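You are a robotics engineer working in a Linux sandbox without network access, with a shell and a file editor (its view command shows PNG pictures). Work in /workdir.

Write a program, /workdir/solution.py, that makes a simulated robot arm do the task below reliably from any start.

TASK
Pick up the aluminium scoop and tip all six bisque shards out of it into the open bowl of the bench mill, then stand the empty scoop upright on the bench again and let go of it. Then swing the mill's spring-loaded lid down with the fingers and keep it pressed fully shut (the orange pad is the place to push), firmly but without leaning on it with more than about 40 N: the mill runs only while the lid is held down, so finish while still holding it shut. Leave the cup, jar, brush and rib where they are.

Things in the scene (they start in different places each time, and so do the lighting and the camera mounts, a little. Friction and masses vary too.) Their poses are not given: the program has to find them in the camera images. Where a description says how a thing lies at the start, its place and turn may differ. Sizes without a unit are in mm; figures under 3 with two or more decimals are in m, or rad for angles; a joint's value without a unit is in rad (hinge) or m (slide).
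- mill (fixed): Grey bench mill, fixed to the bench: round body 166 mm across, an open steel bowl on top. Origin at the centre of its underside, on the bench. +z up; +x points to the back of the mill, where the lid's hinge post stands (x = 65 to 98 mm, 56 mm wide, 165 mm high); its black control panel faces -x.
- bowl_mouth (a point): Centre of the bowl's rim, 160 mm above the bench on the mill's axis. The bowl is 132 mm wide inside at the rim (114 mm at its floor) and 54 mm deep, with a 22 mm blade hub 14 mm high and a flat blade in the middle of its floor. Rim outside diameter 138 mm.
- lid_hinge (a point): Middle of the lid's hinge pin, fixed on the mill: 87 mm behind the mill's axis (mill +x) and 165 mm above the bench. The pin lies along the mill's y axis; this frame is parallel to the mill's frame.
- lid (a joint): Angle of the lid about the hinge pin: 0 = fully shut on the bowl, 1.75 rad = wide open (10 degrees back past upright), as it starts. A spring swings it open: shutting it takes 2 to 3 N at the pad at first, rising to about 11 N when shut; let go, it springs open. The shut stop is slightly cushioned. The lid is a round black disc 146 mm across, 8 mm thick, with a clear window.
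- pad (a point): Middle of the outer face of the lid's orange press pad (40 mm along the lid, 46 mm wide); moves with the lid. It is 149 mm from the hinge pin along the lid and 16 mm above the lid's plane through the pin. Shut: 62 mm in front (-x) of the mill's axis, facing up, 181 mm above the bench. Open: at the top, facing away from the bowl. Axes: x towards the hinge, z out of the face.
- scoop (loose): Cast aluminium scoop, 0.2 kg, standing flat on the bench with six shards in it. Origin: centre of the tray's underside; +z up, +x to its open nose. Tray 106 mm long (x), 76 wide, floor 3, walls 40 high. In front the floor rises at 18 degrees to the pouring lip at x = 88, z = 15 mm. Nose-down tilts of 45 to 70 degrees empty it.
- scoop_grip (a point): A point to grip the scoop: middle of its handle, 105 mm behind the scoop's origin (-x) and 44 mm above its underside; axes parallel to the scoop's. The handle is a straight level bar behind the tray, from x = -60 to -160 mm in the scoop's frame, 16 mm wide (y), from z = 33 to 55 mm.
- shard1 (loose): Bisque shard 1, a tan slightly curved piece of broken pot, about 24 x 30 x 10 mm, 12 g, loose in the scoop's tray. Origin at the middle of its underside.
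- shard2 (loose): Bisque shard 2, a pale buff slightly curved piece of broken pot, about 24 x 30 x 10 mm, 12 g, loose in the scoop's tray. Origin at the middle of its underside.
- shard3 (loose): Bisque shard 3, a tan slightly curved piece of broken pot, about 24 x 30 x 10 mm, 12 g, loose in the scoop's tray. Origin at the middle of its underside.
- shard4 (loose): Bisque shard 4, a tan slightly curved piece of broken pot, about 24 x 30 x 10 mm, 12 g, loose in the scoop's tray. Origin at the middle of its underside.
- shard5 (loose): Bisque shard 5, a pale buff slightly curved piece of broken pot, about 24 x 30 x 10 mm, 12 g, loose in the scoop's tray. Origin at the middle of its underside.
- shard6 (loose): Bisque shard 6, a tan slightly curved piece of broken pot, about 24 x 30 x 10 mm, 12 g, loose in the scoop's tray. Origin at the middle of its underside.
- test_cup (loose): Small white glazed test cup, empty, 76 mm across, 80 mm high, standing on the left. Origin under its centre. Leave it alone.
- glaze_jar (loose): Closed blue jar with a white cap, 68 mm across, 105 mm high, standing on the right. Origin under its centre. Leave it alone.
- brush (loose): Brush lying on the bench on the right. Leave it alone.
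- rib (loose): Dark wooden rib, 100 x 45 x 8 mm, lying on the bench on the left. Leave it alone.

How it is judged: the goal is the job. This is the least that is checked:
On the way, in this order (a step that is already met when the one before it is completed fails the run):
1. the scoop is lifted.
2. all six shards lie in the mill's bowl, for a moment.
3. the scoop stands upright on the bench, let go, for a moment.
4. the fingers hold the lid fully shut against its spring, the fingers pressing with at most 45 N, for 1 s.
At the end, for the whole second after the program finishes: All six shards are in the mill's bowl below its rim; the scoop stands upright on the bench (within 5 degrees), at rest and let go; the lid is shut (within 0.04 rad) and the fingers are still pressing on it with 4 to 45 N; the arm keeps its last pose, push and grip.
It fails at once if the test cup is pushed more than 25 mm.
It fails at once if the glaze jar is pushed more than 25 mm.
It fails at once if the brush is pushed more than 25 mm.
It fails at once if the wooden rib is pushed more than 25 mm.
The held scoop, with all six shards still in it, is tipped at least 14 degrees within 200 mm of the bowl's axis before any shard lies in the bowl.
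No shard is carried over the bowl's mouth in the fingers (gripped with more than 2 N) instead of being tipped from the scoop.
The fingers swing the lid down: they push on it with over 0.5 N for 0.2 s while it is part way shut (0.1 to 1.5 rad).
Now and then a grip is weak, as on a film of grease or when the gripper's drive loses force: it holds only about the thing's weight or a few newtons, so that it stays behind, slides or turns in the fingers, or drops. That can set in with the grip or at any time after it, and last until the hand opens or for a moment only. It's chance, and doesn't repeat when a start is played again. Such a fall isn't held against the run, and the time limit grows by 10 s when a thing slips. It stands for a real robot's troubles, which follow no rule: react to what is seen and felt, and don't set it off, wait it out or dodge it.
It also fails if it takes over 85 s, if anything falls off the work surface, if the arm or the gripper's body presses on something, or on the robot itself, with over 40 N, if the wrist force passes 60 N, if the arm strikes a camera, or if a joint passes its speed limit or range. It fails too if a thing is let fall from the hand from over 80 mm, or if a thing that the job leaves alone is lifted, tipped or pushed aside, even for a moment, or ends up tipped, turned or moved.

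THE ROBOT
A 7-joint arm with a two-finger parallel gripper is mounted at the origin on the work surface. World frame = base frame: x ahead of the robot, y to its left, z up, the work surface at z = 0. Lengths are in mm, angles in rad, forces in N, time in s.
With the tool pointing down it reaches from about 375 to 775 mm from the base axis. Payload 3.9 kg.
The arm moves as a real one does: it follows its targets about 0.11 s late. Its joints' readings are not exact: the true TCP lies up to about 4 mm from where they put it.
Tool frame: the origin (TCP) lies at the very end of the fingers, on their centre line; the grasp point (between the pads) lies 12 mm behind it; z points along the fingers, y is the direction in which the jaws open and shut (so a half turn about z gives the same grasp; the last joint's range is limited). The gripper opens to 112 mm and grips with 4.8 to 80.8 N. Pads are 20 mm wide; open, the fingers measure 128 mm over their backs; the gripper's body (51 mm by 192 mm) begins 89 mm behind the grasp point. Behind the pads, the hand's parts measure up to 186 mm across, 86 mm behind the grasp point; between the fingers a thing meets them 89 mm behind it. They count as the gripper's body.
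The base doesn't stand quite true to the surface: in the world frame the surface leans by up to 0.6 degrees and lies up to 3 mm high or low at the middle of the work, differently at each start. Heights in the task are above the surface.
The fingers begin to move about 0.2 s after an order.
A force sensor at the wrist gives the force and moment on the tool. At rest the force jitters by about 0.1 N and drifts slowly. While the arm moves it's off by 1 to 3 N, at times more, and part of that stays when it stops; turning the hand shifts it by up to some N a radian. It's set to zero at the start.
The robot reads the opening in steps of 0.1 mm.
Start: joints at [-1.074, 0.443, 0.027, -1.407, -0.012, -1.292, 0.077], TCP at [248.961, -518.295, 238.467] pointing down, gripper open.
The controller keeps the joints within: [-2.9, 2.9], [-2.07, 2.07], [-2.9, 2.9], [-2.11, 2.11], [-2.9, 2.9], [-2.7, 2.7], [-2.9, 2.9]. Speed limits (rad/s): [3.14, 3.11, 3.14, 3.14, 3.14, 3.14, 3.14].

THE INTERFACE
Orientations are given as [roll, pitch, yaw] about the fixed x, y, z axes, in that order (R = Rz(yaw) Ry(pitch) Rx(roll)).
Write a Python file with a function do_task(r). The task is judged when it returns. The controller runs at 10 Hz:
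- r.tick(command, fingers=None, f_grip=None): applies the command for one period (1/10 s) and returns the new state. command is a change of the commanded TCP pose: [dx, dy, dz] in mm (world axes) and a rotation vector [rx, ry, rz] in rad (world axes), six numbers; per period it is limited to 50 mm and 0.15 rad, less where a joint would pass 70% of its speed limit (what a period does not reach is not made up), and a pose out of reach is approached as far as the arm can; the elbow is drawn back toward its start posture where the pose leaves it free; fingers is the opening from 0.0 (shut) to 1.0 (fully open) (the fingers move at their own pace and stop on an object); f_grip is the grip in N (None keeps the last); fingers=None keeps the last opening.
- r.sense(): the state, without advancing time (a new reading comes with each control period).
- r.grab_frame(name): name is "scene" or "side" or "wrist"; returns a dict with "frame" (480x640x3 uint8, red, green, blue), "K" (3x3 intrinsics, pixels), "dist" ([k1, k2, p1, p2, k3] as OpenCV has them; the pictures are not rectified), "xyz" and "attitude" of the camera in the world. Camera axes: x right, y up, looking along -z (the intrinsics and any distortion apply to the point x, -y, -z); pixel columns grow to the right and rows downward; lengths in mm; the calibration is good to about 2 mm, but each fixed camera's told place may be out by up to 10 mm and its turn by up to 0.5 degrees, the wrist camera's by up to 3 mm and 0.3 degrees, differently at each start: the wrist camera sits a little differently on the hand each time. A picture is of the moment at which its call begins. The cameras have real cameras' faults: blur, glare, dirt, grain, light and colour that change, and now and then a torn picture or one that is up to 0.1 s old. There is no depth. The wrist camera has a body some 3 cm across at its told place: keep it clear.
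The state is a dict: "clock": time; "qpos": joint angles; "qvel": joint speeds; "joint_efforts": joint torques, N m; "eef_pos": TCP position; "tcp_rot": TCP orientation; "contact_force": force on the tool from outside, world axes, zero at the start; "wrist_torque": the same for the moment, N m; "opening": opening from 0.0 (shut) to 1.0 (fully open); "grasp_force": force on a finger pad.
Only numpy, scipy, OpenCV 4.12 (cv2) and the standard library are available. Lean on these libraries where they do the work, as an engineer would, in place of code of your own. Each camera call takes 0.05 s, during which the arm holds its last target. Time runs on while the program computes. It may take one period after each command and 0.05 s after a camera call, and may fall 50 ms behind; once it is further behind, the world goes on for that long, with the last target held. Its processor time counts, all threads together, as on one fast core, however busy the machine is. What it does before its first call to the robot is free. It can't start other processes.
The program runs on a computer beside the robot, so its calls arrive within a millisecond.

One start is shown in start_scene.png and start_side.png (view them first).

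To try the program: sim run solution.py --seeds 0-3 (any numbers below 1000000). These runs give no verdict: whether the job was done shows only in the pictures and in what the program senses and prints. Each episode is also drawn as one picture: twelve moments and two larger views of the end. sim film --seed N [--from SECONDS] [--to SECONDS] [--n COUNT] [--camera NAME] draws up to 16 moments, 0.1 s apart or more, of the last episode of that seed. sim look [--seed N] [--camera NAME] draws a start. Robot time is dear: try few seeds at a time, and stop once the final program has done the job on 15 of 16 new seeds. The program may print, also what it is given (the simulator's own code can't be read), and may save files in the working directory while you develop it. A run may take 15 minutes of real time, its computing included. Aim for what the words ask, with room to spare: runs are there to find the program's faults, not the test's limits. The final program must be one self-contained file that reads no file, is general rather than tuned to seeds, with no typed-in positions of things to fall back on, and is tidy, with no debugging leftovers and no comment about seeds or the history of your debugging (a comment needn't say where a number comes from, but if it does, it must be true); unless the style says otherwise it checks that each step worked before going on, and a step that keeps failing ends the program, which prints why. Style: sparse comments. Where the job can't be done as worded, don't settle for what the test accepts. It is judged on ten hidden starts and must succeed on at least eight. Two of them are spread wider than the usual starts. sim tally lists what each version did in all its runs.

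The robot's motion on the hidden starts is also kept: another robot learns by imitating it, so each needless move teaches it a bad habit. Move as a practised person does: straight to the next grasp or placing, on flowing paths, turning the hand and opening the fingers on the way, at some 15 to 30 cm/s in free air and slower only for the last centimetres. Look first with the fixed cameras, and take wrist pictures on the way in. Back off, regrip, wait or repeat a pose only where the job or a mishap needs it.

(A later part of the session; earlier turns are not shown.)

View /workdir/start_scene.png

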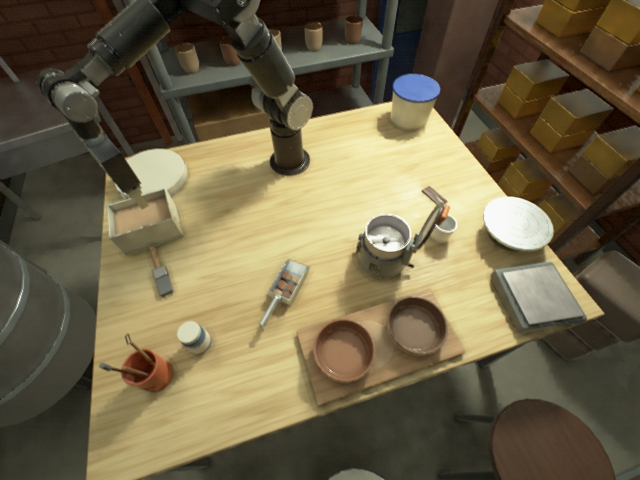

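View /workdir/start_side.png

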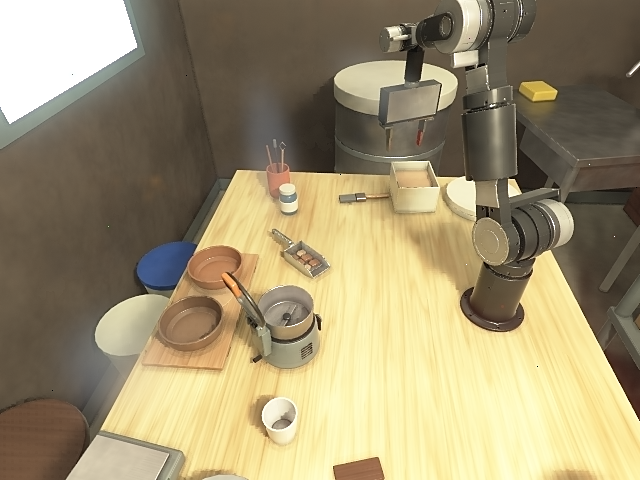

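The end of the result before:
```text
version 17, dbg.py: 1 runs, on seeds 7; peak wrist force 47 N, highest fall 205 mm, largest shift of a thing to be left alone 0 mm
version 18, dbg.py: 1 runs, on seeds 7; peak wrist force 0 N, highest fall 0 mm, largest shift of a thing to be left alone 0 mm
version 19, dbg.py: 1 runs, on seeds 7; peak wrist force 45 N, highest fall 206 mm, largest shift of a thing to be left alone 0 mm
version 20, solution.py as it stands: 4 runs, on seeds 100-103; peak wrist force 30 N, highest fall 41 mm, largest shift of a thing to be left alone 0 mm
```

```bash
cd /workdir && sim run solution.py --seeds 104-107; sim tally | tail -1
```

```text
seed 104: ran (24.38 s, 0.33 s of it while the program computed)
  peaks (forces smoothed over 0.04 s; joint_speed as a share of its limit): {'wrist_N': 24.92, 'joint_speed': 0.48}
  printed:
    The scoop is empty and back on the bench, and the lid is held shut.
seed 105: ran (24.94 s, 0.39 s of it while the program computed)
  peaks (forces smoothed over 0.04 s; joint_speed as a share of its limit): {'wrist_N': 23.5, 'joint_speed': 0.28}
  printed:
    The scoop is empty and back on the bench, and the lid is held shut.
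seed 106: ran (28.47 s, 0.32 s of it while the program computed)
  peaks (forces smoothed over 0.04 s; joint_speed as a share of its limit): {'wrist_N': 28.58, 'joint_speed': 0.26}
  printed:
    The scoop is empty and back on the bench, and the lid is held shut.
seed 107: ran (25.0 s, 0.45 s of it while the program computed)
  peaks (forces smoothed over 0.04 s; joint_speed as a share of its limit): {'wrist_N': 27.14, 'joint_speed': 0.48}
  printed:
    The scoop is empty and back on the bench, and the lid is held shut.
seed 104 drawn, picture: /workdir/pics/film_56_104.png
seed 105 drawn, picture: /workdir/pics/film_56_105.png
seed 106 drawn, picture: /workdir/pics/film_56_106.png
seed 107 drawn, picture: /workdir/pics/film_56_107.png
4 run
version 20, solution.py as it stands: 8 runs, on seeds 100-107; peak wrist force 30 N, highest fall 41 mm, largest shift of a thing to be left alone 0 mm
```

View /workdir/pics/film_56_104.png

View /workdir/pics/film_56_105.png

View /workdir/pics/film_56_106.png

View /workdir/pics/film_56_107.png

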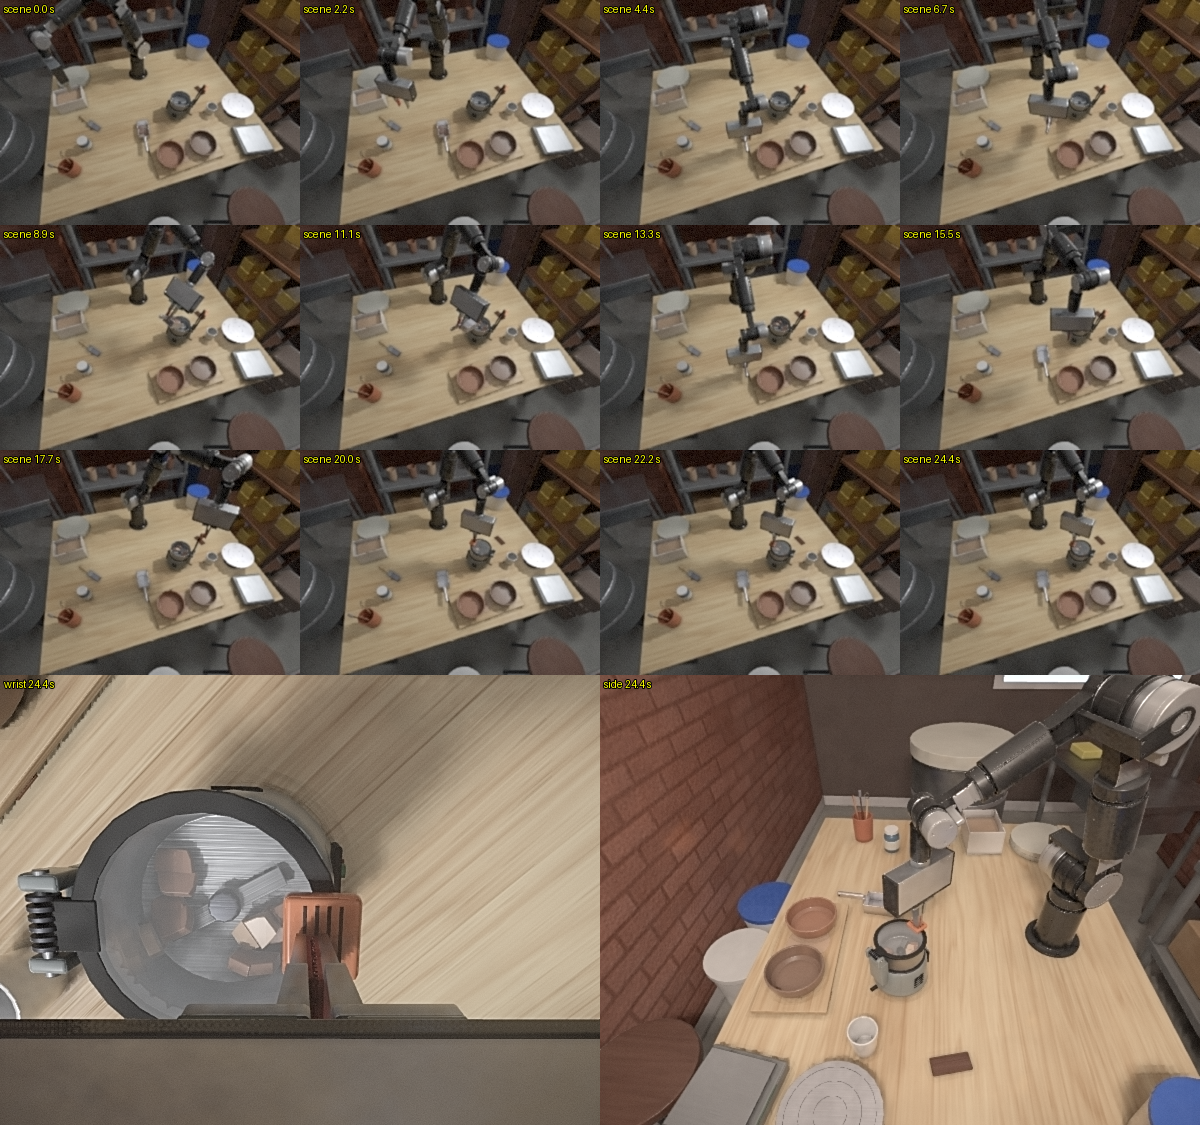

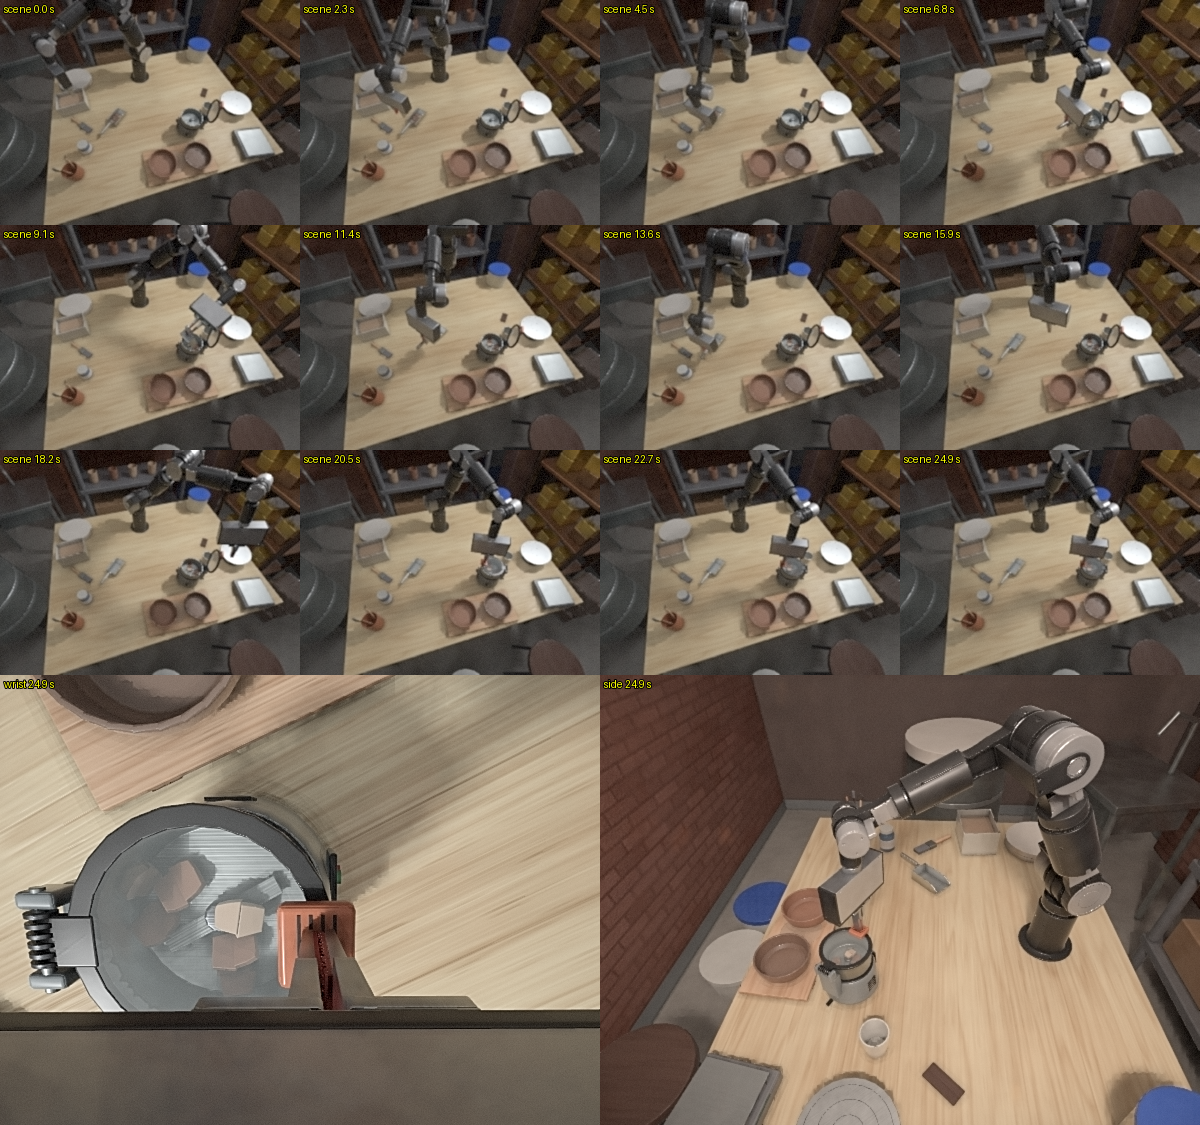

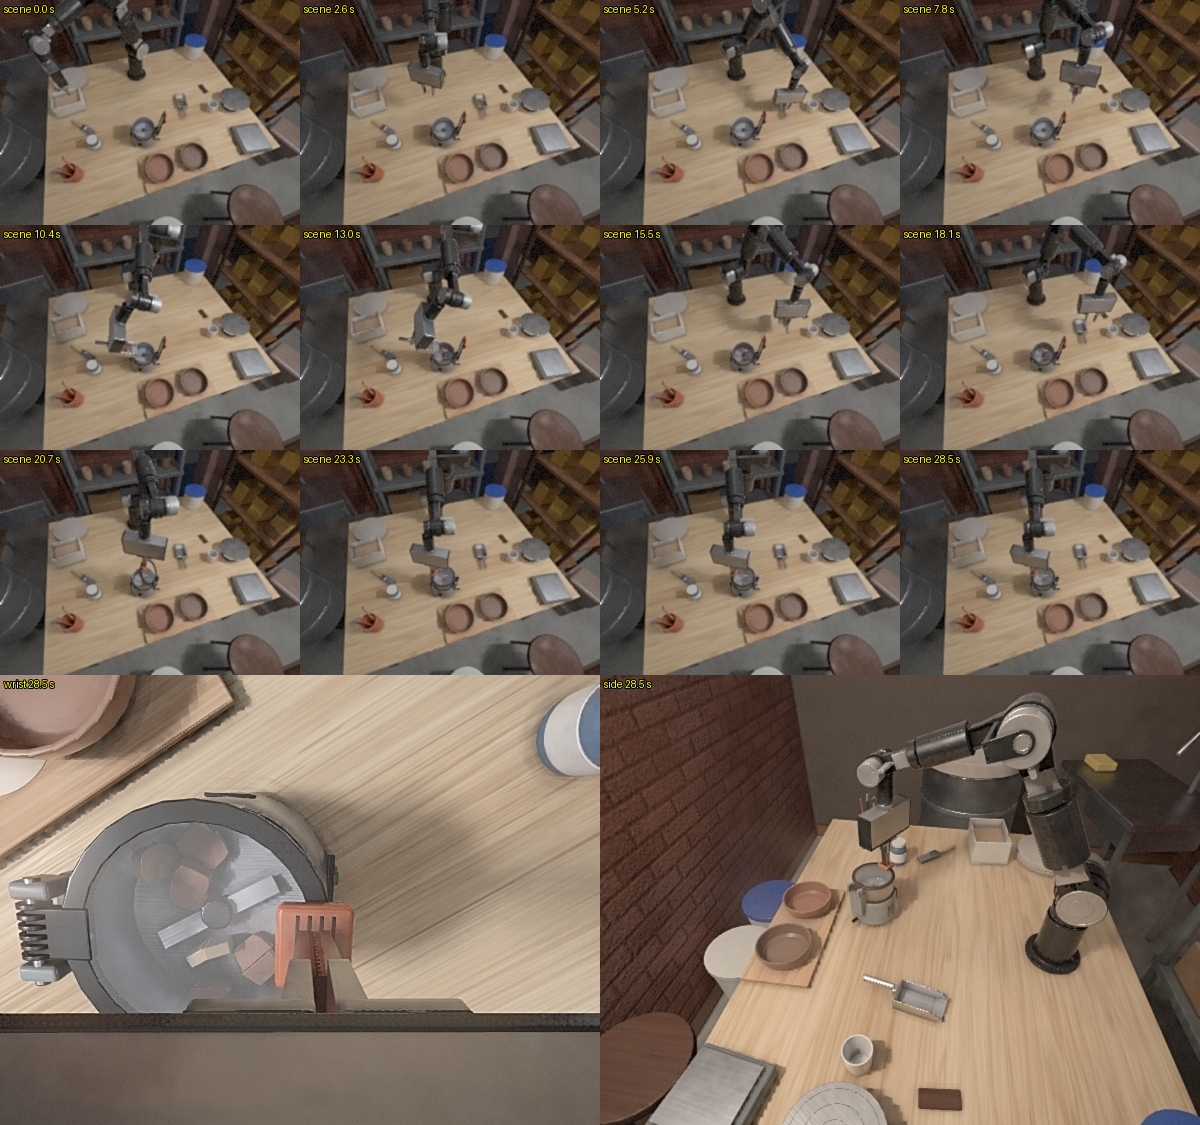

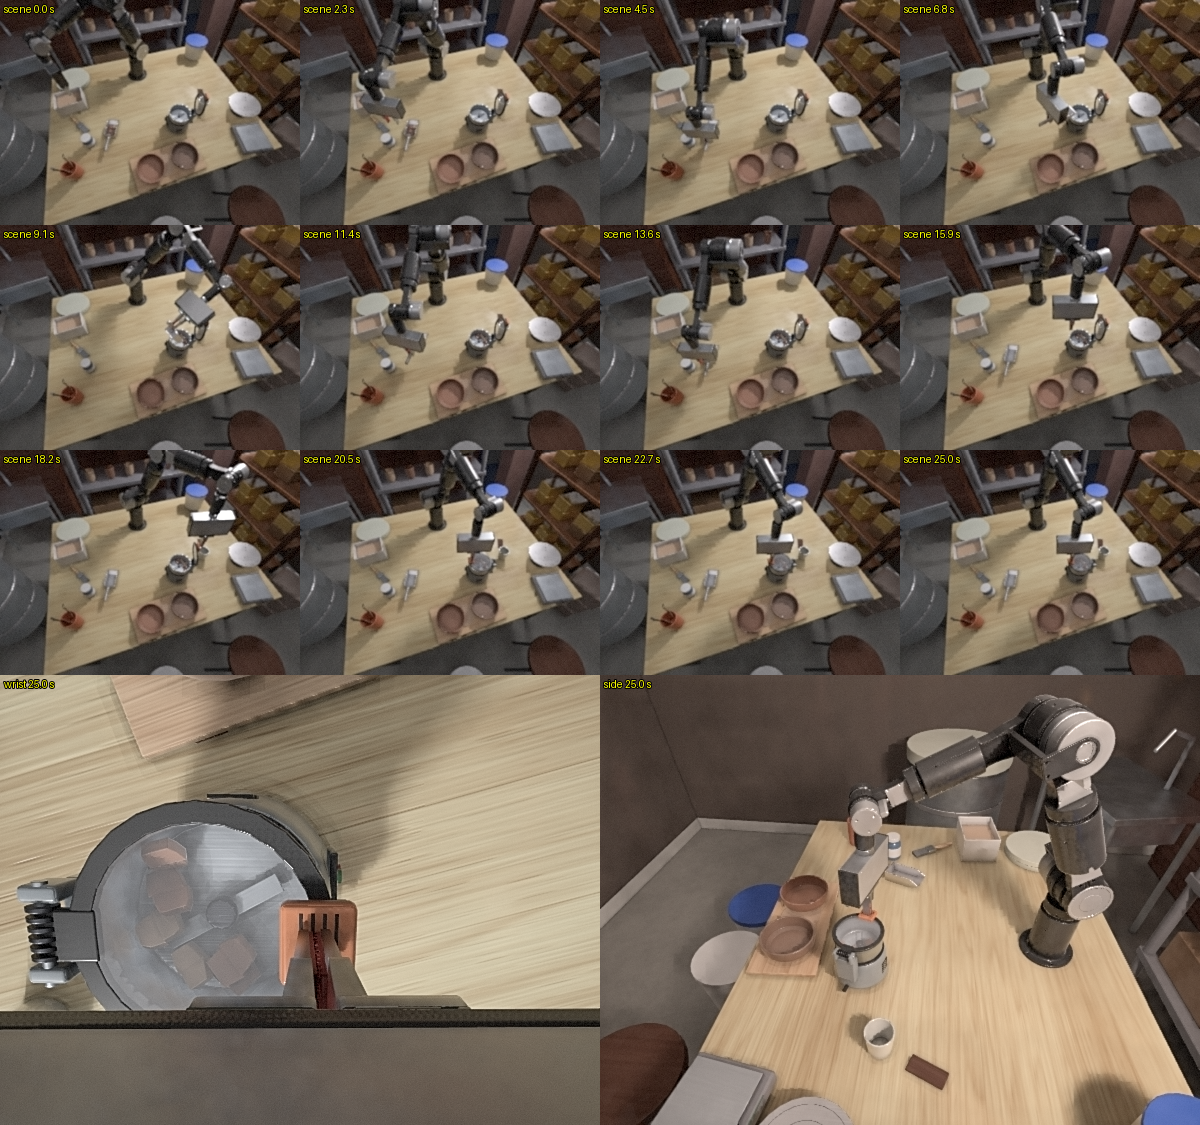

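```bash
cd /workdir && sim film --seed 105 --from 18.8 --to 20.3 --n 4 --camera wrist; sim run solution.py --seeds 108-111; sim tally | tail -1
```

```text
picture: /workdir/pics/part_6_105.png
seed 108: ran (23.92 s, 0.38 s of it while the program computed)
  peaks (forces smoothed over 0.04 s; joint_speed as a share of its limit): {'wrist_N': 26.7, 'joint_speed': 0.52}
  printed:
    The scoop is empty and back on the bench, and the lid is held shut.
seed 109: ran (26.99 s, 0.34 s of it while the program computed)
  peaks (forces smoothed over 0.04 s; joint_speed as a share of its limit): {'wrist_N': 27.69, 'joint_speed': 0.21}
  printed:
    The scoop is empty and back on the bench, and the lid is held shut.
seed 110: ran (33.39 s, 0.39 s of it while the program computed)
  peaks (forces smoothed over 0.04 s; joint_speed as a share of its limit): {'wrist_N': 26.14, 'joint_speed': 0.24}
  printed:
    Mishap: the scoop does not come up with the hand
    The scoop is empty and back on the bench, and the lid is held shut.
seed 111: ran (25.18 s, 0.33 s of it while the program computed)
  peaks (forces smoothed over 0.04 s; joint_speed as a share of its limit): {'wrist_N': 27.23, 'joint_speed': 0.62}
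  printed:
    The scoop is empty and back on the bench, and the lid is held shut.
seed 108 drawn, picture: /workdir/pics/film_60_108.png
seed 109 drawn, picture: /workdir/pics/film_60_109.png
seed 110 drawn, picture: /workdir/pics/film_60_110.png
seed 111 drawn, picture: /workdir/pics/film_60_111.png
4 run
version 20, solution.py as it stands: 12 runs, on seeds 100-111; peak wrist force 30 N, highest fall 42 mm, largest shift of a thing to be left alone 0 mm
```

View /workdir/pics/part_6_105.png

View /workdir/pics/film_60_108.png

View /workdir/pics/film_60_109.png

View /workdir/pics/film_60_110.png

View /workdir/pics/film_60_111.png

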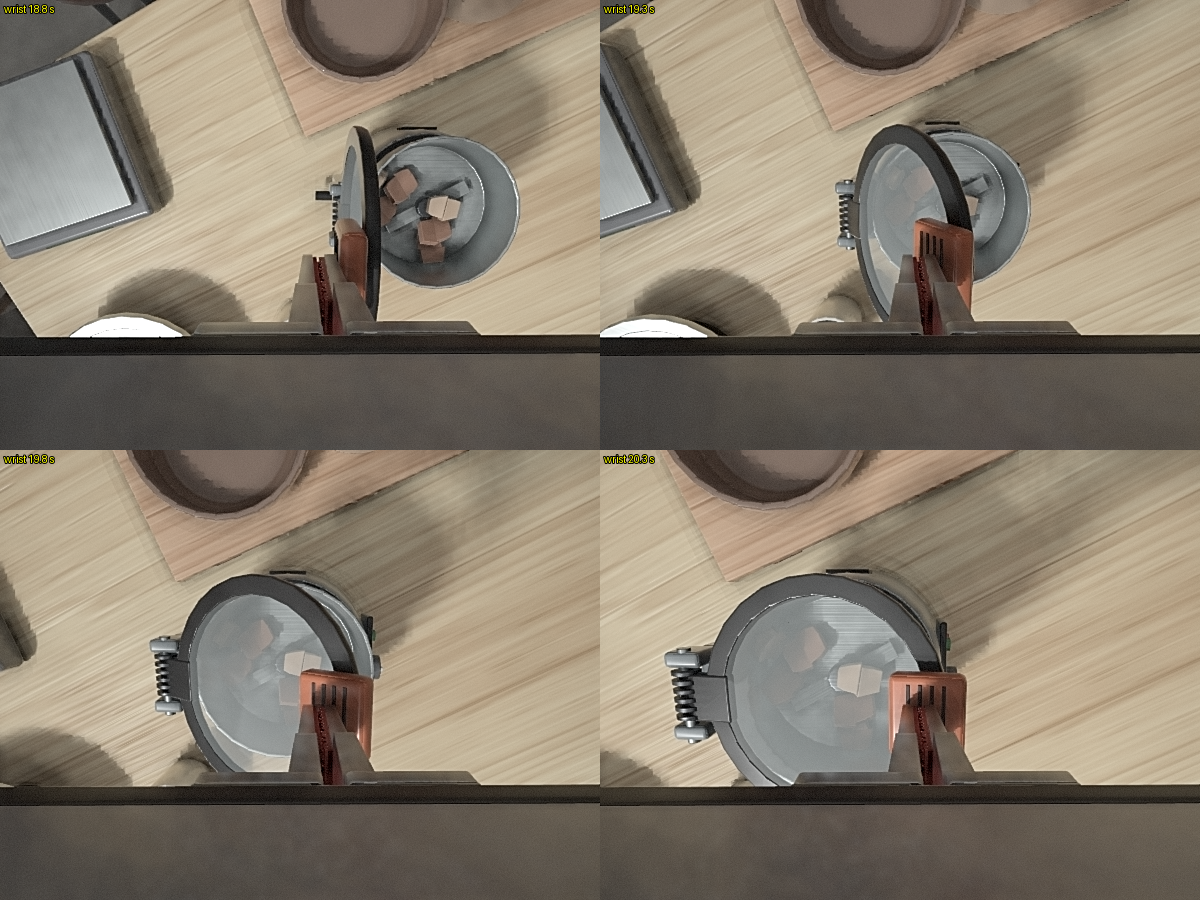

